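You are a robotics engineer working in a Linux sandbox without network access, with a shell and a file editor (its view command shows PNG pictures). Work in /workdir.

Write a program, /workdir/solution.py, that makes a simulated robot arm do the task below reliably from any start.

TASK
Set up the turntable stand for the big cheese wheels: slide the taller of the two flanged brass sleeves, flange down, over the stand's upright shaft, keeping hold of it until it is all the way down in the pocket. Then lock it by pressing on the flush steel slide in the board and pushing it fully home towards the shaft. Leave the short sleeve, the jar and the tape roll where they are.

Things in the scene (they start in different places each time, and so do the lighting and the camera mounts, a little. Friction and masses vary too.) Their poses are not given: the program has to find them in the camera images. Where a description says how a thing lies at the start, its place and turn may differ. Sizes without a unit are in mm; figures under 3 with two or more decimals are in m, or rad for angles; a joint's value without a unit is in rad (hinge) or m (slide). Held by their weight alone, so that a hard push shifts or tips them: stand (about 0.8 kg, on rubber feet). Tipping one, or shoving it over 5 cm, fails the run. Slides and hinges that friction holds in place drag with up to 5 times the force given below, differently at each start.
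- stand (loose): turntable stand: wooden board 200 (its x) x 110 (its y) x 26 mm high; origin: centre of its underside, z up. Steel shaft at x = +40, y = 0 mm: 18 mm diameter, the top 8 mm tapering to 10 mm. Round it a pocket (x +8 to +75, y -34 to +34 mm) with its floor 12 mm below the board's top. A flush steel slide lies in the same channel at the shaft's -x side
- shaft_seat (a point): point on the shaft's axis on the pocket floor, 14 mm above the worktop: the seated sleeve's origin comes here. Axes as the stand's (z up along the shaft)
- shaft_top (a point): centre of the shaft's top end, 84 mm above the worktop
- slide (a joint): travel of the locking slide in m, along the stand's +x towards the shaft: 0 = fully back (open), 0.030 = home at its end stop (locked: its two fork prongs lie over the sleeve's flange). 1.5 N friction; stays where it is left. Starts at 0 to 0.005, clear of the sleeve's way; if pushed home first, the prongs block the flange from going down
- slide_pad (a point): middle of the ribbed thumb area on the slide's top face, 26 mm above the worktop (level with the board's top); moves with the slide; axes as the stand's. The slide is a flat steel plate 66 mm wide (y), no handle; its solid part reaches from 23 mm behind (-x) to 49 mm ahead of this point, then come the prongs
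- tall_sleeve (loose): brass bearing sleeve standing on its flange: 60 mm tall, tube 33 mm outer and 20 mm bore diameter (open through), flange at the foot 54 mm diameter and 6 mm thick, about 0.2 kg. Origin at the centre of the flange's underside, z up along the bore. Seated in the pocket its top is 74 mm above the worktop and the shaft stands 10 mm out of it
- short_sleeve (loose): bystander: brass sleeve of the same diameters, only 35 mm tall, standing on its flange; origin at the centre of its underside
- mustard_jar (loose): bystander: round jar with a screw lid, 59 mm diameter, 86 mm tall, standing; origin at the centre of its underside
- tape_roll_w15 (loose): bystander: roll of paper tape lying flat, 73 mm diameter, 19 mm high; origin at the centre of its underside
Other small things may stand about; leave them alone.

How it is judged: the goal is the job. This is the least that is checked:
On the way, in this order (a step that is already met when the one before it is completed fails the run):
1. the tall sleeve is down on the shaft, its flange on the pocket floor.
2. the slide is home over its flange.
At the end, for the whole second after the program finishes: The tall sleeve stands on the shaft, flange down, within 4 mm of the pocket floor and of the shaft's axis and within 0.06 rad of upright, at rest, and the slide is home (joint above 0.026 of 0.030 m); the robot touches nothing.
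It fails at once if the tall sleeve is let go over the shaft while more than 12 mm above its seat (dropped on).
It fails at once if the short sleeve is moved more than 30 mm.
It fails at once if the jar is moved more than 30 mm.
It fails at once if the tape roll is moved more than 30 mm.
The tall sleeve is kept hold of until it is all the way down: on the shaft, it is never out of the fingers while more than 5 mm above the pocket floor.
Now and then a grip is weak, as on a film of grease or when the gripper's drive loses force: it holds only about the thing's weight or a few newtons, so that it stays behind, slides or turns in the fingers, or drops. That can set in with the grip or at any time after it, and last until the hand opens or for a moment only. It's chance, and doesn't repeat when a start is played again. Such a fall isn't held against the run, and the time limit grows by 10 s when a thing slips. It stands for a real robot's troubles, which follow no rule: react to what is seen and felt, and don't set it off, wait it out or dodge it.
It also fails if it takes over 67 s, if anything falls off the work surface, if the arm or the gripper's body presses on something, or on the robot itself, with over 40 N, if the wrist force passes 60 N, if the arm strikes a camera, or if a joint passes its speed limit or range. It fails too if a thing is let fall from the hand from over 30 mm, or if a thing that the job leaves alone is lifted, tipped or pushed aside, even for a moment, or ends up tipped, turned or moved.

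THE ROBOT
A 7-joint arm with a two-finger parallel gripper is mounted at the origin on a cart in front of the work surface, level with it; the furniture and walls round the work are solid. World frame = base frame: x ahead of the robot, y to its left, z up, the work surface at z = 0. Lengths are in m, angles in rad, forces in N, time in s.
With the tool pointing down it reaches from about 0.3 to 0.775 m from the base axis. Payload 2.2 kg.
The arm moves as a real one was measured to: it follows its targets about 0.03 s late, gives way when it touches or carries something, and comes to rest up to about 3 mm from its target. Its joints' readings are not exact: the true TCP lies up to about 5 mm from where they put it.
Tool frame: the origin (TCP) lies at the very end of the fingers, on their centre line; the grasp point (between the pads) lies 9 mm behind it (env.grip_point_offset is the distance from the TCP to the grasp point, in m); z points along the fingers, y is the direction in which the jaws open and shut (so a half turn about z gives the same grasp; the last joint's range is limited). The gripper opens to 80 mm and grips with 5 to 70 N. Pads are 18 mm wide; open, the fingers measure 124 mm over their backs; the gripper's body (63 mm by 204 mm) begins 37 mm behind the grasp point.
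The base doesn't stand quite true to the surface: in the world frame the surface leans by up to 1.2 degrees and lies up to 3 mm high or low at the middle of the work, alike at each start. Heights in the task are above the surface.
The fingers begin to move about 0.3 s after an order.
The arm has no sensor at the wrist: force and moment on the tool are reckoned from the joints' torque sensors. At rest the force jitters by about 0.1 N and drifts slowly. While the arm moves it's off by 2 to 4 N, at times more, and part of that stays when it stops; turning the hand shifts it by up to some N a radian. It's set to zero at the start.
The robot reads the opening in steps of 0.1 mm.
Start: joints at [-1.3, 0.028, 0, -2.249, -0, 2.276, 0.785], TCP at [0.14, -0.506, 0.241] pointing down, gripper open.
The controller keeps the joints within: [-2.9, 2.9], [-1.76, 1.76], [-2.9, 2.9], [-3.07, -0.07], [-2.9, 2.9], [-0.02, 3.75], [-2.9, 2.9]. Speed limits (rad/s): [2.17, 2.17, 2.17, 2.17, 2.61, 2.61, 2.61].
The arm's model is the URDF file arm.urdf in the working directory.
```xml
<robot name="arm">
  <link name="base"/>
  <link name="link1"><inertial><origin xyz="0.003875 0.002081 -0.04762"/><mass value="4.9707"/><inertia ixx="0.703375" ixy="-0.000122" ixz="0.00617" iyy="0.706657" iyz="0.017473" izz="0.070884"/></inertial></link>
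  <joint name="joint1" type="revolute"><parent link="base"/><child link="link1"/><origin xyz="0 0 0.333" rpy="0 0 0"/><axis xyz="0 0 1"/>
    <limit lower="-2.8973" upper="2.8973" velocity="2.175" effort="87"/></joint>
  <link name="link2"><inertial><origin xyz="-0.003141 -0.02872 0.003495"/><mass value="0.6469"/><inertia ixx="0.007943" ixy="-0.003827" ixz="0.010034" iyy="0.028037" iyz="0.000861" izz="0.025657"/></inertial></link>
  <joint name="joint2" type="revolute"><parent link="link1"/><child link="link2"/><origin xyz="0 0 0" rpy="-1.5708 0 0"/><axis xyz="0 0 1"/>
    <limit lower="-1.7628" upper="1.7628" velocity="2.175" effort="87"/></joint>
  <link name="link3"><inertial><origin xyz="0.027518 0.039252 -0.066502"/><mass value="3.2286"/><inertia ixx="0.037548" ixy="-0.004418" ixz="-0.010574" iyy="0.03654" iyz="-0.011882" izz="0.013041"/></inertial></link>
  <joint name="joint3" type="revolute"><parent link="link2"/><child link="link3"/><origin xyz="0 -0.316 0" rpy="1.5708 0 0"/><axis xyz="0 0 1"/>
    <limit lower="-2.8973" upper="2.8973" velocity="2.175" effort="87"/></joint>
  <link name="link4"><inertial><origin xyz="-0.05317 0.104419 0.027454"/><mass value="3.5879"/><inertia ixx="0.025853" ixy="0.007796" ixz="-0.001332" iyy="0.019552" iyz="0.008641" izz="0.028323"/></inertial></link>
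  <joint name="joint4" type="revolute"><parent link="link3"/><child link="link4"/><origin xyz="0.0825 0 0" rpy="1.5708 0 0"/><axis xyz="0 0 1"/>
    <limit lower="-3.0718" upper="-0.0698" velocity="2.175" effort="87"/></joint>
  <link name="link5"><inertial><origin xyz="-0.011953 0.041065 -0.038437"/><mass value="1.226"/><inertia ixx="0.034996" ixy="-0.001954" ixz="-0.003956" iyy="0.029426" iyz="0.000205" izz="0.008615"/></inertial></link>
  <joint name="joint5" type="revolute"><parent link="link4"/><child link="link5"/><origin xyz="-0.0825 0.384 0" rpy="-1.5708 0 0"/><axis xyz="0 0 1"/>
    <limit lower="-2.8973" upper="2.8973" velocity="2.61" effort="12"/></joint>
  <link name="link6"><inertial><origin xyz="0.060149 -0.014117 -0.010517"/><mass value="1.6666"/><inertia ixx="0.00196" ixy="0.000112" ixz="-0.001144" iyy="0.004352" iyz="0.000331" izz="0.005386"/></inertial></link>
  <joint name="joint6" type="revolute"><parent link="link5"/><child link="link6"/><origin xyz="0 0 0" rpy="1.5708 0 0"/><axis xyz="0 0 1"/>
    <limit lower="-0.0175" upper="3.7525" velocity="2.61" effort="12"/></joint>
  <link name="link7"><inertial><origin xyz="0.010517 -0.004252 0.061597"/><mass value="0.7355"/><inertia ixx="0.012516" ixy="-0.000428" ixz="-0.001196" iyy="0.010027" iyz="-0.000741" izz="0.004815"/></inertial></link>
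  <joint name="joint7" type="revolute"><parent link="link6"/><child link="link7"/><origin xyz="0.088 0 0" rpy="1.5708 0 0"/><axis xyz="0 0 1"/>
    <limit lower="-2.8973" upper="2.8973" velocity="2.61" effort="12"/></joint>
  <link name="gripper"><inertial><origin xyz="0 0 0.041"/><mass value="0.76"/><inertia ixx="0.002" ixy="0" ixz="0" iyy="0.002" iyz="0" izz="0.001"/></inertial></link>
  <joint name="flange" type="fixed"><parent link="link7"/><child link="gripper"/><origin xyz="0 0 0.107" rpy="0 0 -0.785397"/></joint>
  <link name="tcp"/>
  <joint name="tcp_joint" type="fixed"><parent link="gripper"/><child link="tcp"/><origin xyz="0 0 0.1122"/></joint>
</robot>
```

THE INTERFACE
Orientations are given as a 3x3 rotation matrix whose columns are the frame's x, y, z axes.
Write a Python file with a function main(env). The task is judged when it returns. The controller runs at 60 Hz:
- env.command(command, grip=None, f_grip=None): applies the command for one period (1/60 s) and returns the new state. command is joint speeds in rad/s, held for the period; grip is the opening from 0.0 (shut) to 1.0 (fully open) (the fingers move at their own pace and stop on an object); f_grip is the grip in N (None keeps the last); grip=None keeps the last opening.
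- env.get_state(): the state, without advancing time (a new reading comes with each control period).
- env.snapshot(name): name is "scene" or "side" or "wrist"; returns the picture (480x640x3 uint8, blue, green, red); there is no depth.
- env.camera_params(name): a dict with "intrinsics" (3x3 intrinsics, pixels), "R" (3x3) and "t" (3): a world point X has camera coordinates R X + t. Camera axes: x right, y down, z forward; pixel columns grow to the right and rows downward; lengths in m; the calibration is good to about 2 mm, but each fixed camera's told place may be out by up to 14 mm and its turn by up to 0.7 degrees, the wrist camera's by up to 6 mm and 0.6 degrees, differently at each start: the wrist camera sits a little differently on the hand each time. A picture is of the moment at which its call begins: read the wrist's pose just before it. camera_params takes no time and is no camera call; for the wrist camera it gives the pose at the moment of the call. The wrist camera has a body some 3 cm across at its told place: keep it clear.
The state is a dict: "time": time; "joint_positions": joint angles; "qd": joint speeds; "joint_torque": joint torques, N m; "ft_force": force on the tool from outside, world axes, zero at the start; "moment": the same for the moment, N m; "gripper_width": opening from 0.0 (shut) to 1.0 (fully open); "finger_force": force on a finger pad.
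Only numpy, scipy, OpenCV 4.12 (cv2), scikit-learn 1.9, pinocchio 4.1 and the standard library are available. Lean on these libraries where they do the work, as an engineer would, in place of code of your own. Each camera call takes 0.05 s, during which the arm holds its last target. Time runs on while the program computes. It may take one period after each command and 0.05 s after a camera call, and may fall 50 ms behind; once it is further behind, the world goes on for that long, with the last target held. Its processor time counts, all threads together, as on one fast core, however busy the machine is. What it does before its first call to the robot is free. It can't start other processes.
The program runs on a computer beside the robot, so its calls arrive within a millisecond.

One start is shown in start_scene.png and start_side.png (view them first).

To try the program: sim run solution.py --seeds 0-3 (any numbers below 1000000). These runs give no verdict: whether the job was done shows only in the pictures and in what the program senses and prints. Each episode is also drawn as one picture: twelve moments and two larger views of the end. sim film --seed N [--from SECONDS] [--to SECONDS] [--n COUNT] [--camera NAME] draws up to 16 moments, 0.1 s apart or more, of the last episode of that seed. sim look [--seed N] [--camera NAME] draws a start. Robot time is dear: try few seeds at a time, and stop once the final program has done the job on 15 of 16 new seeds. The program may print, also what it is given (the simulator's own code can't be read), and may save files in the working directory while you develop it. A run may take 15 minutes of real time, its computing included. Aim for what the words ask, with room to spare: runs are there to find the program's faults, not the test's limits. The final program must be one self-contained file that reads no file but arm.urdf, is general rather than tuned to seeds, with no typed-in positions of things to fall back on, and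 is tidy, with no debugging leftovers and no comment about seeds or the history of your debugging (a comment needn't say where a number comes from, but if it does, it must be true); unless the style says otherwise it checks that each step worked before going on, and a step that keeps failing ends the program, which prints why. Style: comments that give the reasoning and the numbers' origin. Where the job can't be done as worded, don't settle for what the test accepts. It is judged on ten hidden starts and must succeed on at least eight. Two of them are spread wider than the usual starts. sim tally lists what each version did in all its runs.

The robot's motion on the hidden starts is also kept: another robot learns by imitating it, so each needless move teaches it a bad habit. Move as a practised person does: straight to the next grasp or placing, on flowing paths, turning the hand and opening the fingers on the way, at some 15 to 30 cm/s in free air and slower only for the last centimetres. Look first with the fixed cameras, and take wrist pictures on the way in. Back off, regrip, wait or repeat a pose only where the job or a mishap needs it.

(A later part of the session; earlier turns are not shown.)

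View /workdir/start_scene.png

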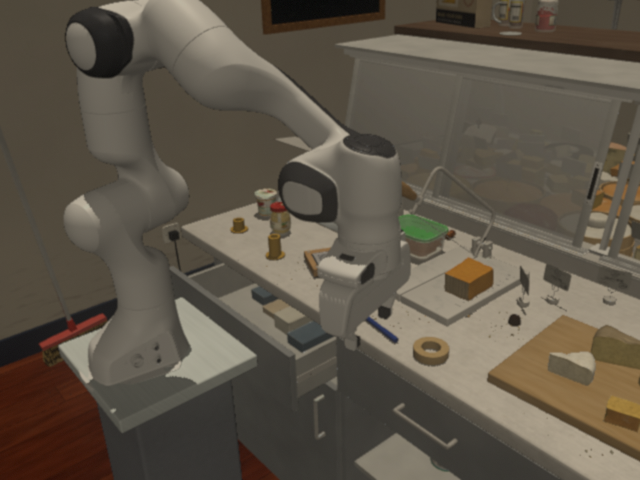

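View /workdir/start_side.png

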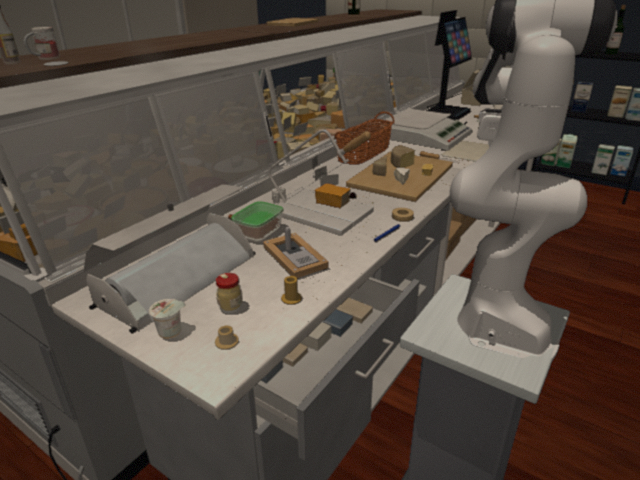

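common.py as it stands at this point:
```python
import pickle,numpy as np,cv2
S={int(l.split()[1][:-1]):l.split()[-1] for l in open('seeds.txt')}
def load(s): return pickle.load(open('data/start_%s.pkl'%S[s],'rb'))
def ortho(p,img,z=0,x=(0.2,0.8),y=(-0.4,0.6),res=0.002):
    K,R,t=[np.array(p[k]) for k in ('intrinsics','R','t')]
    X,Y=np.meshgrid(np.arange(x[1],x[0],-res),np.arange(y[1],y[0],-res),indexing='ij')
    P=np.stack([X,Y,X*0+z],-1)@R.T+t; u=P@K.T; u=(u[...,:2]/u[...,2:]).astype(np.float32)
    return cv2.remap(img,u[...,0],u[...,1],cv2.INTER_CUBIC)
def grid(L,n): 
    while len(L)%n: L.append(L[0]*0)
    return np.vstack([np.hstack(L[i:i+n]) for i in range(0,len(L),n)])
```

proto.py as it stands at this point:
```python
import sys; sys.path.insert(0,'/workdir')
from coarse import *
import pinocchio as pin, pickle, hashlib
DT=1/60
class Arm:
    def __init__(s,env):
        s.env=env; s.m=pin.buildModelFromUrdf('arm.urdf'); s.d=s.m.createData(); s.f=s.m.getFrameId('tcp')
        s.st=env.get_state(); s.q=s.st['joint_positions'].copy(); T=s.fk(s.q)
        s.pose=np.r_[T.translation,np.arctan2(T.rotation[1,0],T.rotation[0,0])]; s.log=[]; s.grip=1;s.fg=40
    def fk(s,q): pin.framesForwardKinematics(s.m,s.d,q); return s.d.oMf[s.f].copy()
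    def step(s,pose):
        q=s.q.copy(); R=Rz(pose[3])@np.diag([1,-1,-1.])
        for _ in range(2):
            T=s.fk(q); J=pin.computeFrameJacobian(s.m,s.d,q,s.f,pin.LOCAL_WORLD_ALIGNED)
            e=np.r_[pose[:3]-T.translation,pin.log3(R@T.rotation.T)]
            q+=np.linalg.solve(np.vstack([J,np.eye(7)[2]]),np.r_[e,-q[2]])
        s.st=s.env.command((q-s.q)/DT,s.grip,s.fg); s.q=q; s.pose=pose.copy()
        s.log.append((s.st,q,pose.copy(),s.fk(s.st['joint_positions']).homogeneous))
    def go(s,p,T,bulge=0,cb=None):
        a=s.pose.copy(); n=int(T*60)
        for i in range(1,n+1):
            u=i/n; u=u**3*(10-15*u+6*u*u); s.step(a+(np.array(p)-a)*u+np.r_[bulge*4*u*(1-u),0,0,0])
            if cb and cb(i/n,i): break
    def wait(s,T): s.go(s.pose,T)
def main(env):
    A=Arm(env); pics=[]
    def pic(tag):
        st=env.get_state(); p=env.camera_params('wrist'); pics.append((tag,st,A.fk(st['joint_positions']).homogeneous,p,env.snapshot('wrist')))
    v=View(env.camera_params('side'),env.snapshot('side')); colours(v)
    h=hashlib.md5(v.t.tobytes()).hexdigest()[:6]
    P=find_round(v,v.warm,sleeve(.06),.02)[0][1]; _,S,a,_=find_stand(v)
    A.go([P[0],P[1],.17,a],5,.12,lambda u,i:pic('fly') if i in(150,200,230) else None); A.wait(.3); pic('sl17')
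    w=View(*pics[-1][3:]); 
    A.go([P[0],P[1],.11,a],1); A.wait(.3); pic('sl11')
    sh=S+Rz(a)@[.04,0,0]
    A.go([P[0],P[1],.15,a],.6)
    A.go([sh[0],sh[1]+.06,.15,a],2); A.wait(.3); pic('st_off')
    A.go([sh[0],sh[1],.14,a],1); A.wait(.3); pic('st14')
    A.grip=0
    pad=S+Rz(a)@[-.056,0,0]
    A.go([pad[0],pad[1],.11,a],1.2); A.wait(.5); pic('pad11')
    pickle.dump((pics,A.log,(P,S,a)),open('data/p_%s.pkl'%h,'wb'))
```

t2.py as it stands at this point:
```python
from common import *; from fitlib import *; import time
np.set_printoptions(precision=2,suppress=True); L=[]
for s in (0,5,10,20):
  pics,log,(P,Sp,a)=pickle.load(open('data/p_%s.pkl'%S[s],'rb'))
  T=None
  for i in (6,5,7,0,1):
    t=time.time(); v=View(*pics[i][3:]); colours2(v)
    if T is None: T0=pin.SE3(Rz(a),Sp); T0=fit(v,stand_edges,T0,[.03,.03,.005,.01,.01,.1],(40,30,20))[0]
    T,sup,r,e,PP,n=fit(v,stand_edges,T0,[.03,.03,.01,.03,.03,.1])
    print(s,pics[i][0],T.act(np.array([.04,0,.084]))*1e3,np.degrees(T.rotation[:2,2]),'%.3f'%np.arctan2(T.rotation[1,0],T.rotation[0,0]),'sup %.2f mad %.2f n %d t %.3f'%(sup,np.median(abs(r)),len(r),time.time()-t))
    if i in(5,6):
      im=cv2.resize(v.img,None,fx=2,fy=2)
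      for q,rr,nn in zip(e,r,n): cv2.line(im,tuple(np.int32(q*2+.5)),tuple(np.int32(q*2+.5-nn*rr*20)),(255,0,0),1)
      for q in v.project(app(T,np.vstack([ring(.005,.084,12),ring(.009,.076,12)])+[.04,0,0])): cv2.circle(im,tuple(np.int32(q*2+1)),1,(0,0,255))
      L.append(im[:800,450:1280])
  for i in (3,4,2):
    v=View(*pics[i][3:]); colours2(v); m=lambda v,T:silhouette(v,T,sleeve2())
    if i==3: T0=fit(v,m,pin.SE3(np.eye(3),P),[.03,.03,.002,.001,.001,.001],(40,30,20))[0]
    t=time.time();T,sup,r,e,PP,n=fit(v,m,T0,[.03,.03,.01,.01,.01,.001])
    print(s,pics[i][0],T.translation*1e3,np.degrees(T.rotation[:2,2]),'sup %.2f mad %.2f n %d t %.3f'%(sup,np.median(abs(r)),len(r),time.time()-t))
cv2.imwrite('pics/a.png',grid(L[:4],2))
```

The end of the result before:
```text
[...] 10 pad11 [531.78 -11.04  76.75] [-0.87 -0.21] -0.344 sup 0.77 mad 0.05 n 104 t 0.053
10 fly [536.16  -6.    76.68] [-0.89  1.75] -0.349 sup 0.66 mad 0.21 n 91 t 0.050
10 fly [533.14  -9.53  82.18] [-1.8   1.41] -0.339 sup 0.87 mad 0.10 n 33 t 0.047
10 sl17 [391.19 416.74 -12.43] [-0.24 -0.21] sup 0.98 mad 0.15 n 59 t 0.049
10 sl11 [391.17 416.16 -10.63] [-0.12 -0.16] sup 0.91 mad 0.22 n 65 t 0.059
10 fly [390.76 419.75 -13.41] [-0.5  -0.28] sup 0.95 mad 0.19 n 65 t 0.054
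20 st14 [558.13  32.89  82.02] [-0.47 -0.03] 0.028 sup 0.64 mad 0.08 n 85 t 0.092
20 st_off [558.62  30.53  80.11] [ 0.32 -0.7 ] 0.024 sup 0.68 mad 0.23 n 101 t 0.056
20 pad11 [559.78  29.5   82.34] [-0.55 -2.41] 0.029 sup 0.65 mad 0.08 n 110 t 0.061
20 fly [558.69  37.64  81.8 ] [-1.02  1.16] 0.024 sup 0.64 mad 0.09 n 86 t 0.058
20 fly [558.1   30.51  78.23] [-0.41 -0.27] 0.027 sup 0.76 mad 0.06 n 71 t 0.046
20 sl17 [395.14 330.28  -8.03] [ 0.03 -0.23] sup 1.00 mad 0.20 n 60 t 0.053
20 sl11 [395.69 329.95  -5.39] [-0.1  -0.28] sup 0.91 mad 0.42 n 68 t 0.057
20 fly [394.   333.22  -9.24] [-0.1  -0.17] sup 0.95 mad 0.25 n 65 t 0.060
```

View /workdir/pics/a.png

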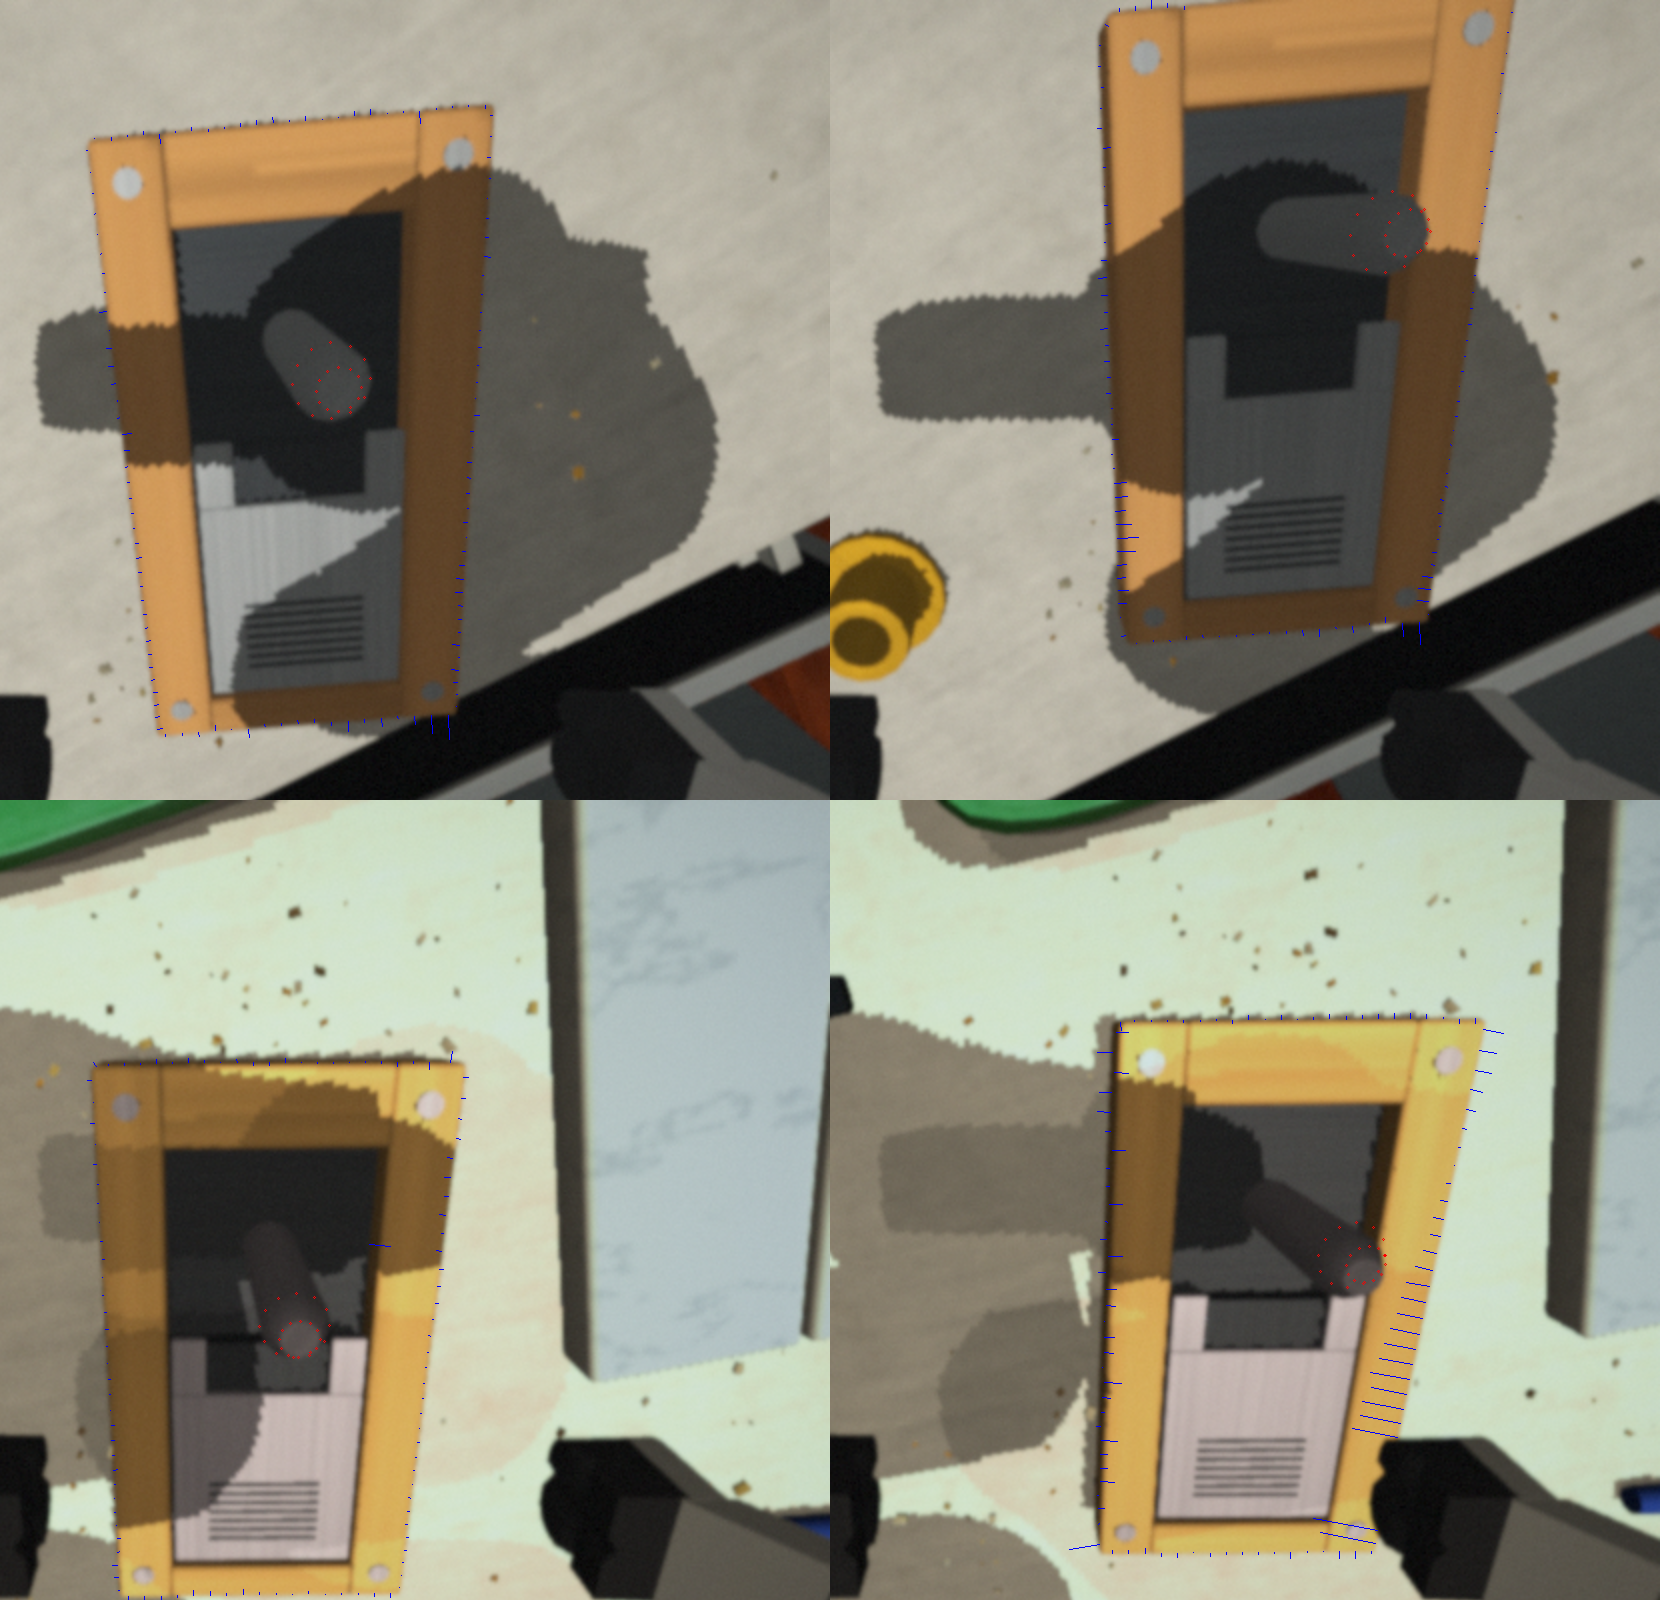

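```bash
cd /workdir; python - <<'E'
s=open('proto.py').read()
s=s[:s.index("    A.go([P[0],P[1],.17,a],5")]
s=s.replace("np.arctan2(T.rotation[1,0],T.rotation[0,0])]","np.arctan2(T.rotation[1,0],T.rotation[0,0]),0,0]").replace("R=Rz(pose[3])@np.diag([1,-1,-1.])","R=Rz(pose[3])@pin.exp3(np.r_[pose[4:],0])@np.diag([1,-1,-1.])").replace("bulge*4*u*(1-u),0,0,0]","bulge*4*u*(1-u),0,0,0,0,0]")
s+='''    pic('start')
    first=True
    for tag,C,poses in (('st',S,[(0,0,.15,0,0,0),(.02,.05,.14,0,0,0),(0,-.04,.2,0,0,0),(0,0,.17,1.2,0,0),(0,0,.17,-1.2,0,0),(0,.05,.17,0,.4,0),(0,-.05,.17,0,-.4,0),(.05,0,.17,0,0,.35),(-.07,0,.17,0,0,-.35)]),
                        ('sl',P,[(0,0,.2,0,0,0),(0,0,.13,0,0,0),(0,0,.13,1.2,0,0),(0,0,.13,-.8,0,0),(-.04,.04,.13,0,0,0),(0,0,.10,0,0,0)])):
        for x,y,z,w,rx,ry in poses:
            p=C+Rz(a)@[x,y,z]
            A.go([*p,a+w,rx,ry],3.5 if first else 2.6 if abs(a+w-A.pose[3])>1.5 else 1.6,.1*first); first=False; A.wait(.15); pic(tag)
    pickle.dump((pics,A.log,(P,S,a)),open('data/c_%s.pkl'%h,'wb'))
'''
open('calib.py','w').write(s)
E
sim run calib.py --seeds 1,8,20
sed -i 's/^    E=\[E\[0\]\]+\[x\*\[\[1\],\[-1\]\]\*1.*$//' fitlib.py; python t2.py | grep -v sl1
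python -c "
from common import *
pics,log,_=pickle.load(open('data/c_%s.pkl'%S[1],'rb'))
cv2.imwrite('pics/a.png',grid([cv2.resize(p[4],None,fx=.7,fy=.7) for p in pics],4))
"
```

View /workdir/pics/a.png

```text
seed 1: stopped at 2.17 s: the arm or the gripper's body pressed on something with over 40 N (gripper body/arm wrist3 on wire_cutter_c0) (2.17 s, 0.18 s of it while the program computed)
  peaks (forces smoothed over 0.04 s; joint_speed as a share of its limit): {'wrist_N': 41.01, 'joint_speed': 0.35}
seed 8: stopped at 1.92 s: the arm or the gripper's body pressed on something with over 40 N (gripper body/arm wrist3 on wire_cutter_c0) (1.92 s, 0.19 s of it while the program computed)
  peaks (forces smoothed over 0.04 s; joint_speed as a share of its limit): {'wrist_N': 31.72, 'joint_speed': 0.32}
seed 20: stopped at 1.83 s: the arm or the gripper's body pressed on something with over 40 N (gripper body/arm wrist3 on wire_cutter_c0) (1.83 s, 0.12 s of it while the program computed)
  peaks (forces smoothed over 0.04 s; joint_speed as a share of its limit): {'wrist_N': 41.14, 'joint_speed': 0.36}
seed 1 drawn, picture: /workdir/pics/film_33_1.png
seed 8 drawn, picture: /workdir/pics/film_33_8.png
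seed 20 drawn, picture: /workdir/pics/film_33_20.png
3 run
0 st14 [515.07  43.25  80.56] [-0.42 -0.44] -0.479 sup 0.99 mad 0.18 n 164 t 0.064
0 st_off [515.85  42.61  78.36] [ 0.3  -0.07] -0.485 sup 0.77 mad 0.28 n 141 t 0.032
0 pad11 [514.9   43.    80.01] [-0.42  0.1 ] -0.477 sup 1.00 mad 0.11 n 121 t 0.034
0 fly [516.93  45.7   77.99] [-1.31 -2.07] -0.474 sup 0.84 mad 0.21 n 123 t 0.038
0 fly [510.55  45.01  73.28] [-0.88  2.72] -0.465 sup 1.00 mad 0.25 n 76 t 0.031
0 fly [483.63 436.49  -8.74] [-0.5  -0.22] sup 0.97 mad 0.18 n 65 t 0.029
5 st14 [572.6  -56.37  76.71] [-0.65 -0.2 ] -0.215 sup 0.88 mad 0.18 n 152 t 0.053
5 st_off [574.91 -55.21  73.19] [1.04 2.62] -0.218 sup 0.72 mad 0.41 n 145 t 0.038
5 pad11 [572.61 -56.83  77.33] [-0.93  0.21] -0.214 sup 0.94 mad 0.15 n 142 t 0.034
5 fly [578.4  -57.87  70.34] [-0.3  -2.28] -0.205 sup 0.84 mad 0.23 n 123 t 0.049
5 fly [570.19 -60.6   70.44] [-0.64  0.9 ] -0.214 sup 0.86 mad 0.16 n 85 t 0.043
5 fly [430.72 228.05 -14.72] [-0.18 -0.12] sup 0.97 mad 0.22 n 64 t 0.027
10 st14 [532.45 -11.04  76.73] [-0.62 -0.7 ] -0.346 sup 1.00 mad 0.11 n 154 t 0.049
10 st_off [533.02 -10.81  73.84] [0.13 0.69] -0.348 sup 0.85 mad 0.19 n 148 t 0.039
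10 pad11 [531.81 -10.74  76.58] [-0.79  0.02] -0.344 sup 0.96 mad 0.08 n 134 t 0.033
10 fly [537.26 -10.46  73.69] [-1.26 -1.85] -0.342 sup 0.86 mad 0.22 n 136 t 0.046
10 fly [529.67 -18.16  60.61] [-0.53  1.03] -0.343 sup 1.00 mad 0.09 n 36 t 0.034
10 fly [390.76 419.75 -13.41] [-0.5  -0.28] sup 0.95 mad 0.19 n 65 t 0.031
20 st14 [558.61  32.53  82.09] [-0.2  -0.32] 0.028 sup 0.98 mad 0.13 n 131 t 0.054
20 st_off [558.78  32.87  79.86] [0.32 0.9 ] 0.026 sup 0.96 mad 0.40 n 144 t 0.033
20 pad11 [559.31  30.44  82.24] [-0.63 -1.7 ] 0.029 sup 0.94 mad 0.14 n 156 t 0.036
20 fly [558.18  36.83  81.68] [-1.62  0.51] 0.019 sup 0.74 mad 0.30 n 129 t 0.040
20 fly [557.32  32.07  77.55] [-0.71  0.99] 0.030 sup 1.00 mad 0.15 n 93 t 0.032
20 fly [394.   333.22  -9.24] [-0.1  -0.17] sup 0.95 mad 0.25 n 65 t 0.029
Traceback (most recent call last):
  File "<string>", line 3, in <module>
    pics,log,_=pickle.load(open('data/c_%s.pkl'%S[1],'rb'))
                           ~~~~^^^^^^^^^^^^^^^^^^^^^^^^^^^
FileNotFoundError: [Errno 2] No such file or directory: 'data/c_b41bd7.pkl'
```

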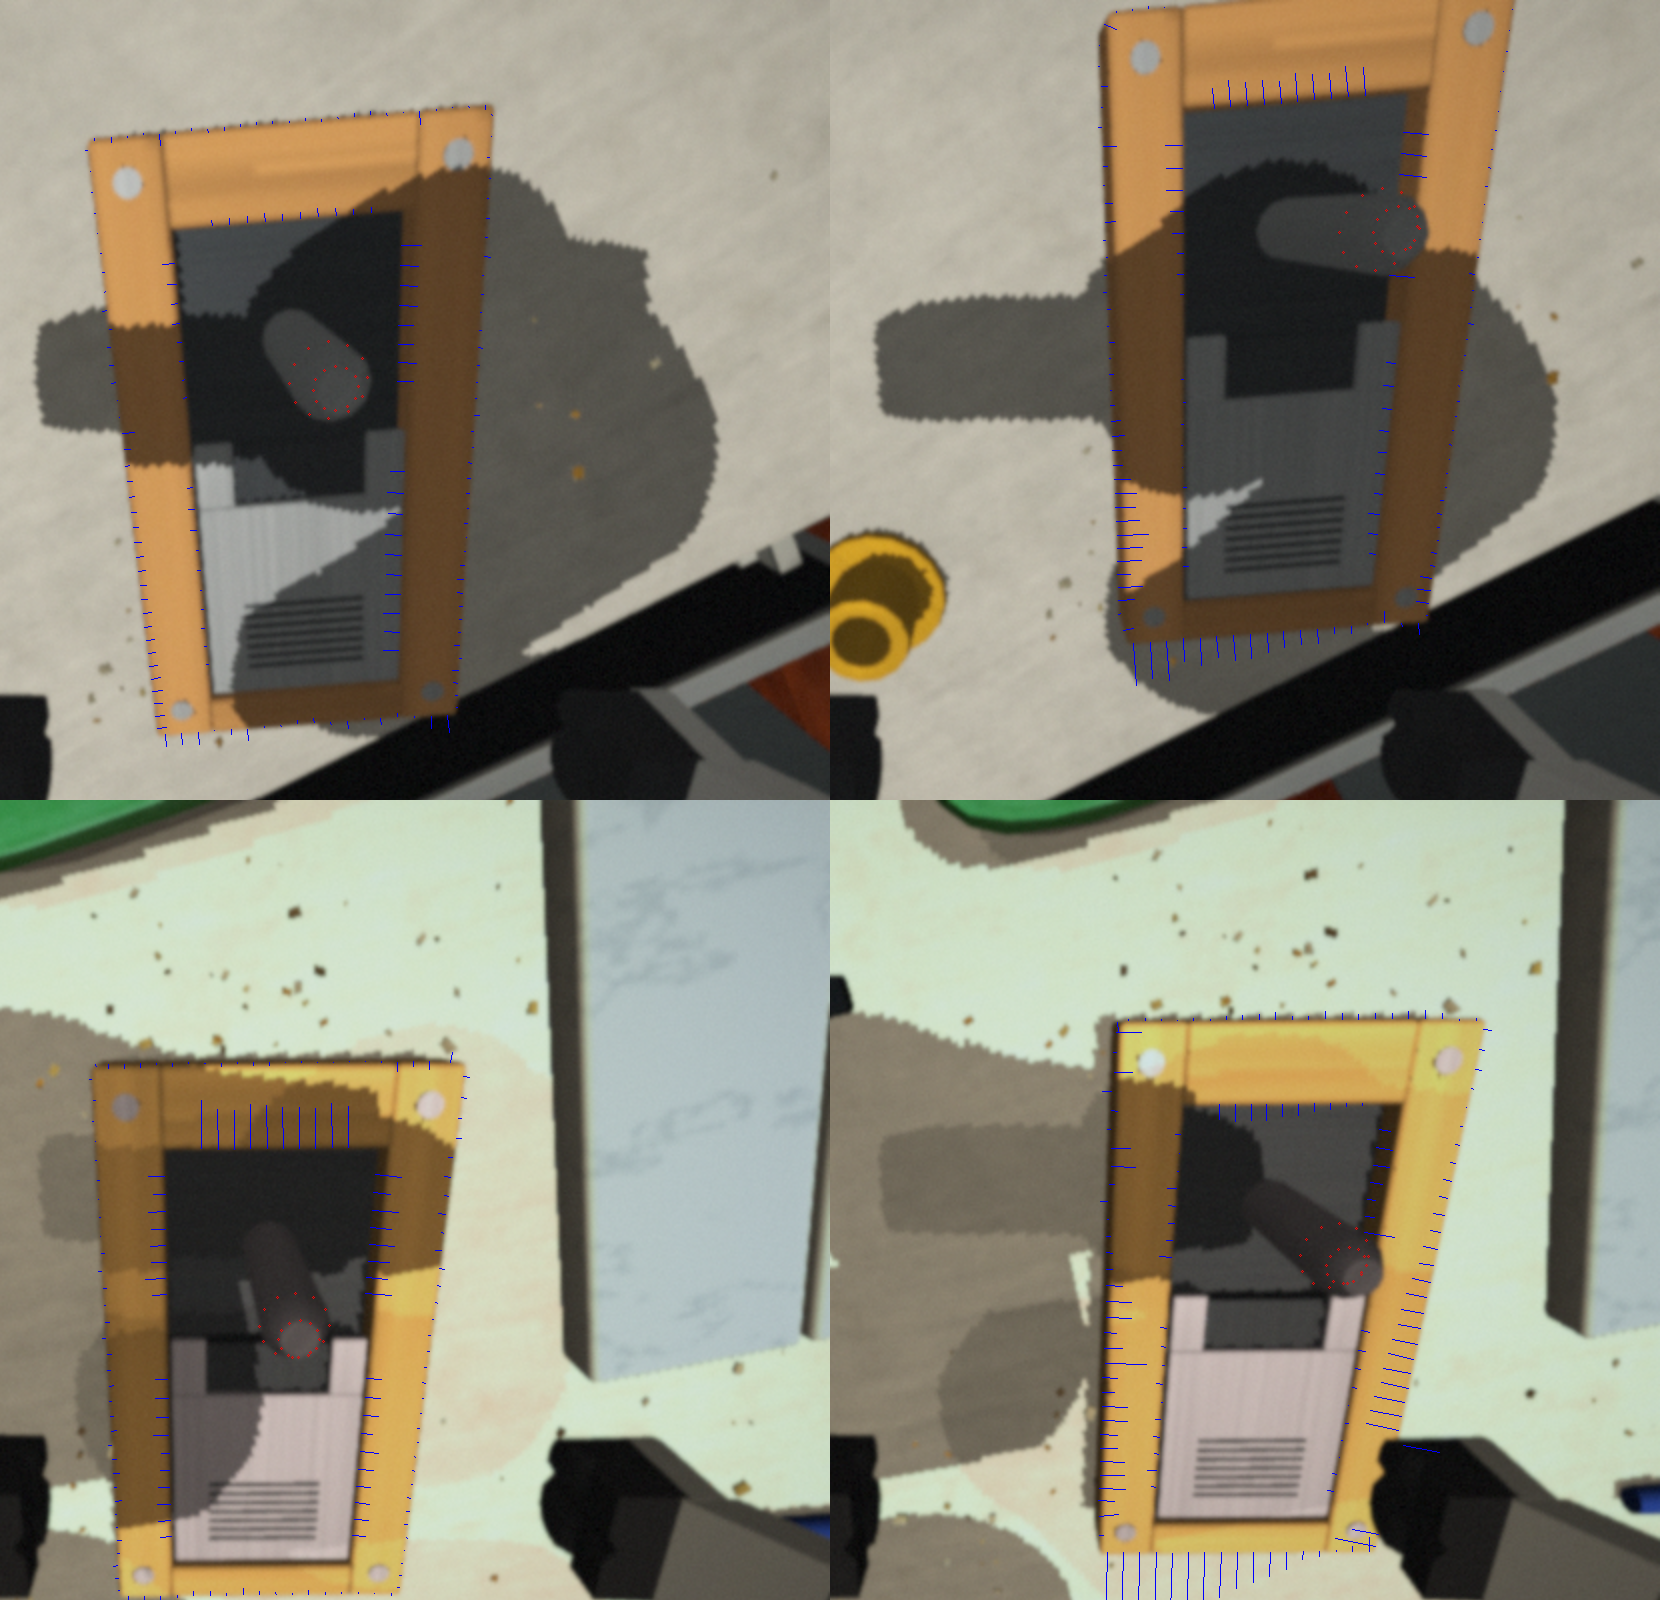

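View /workdir/pics/film_33_1.png

```bash
cd /workdir; python -c "
from common import *
L=[]
for s in (1,8,20):
  D=load(s)
  L+=[cv2.resize(D['side'][1][100:280,220:460],None,fx=3,fy=3,interpolation=cv2.INTER_CUBIC),cv2.resize(D['scene'][1][150:330,340:580],None,fx=3,fy=3,interpolation=cv2.INTER_CUBIC)]
cv2.imwrite('pics/a.png',grid(L,2))
"
```

View /workdir/pics/a.png

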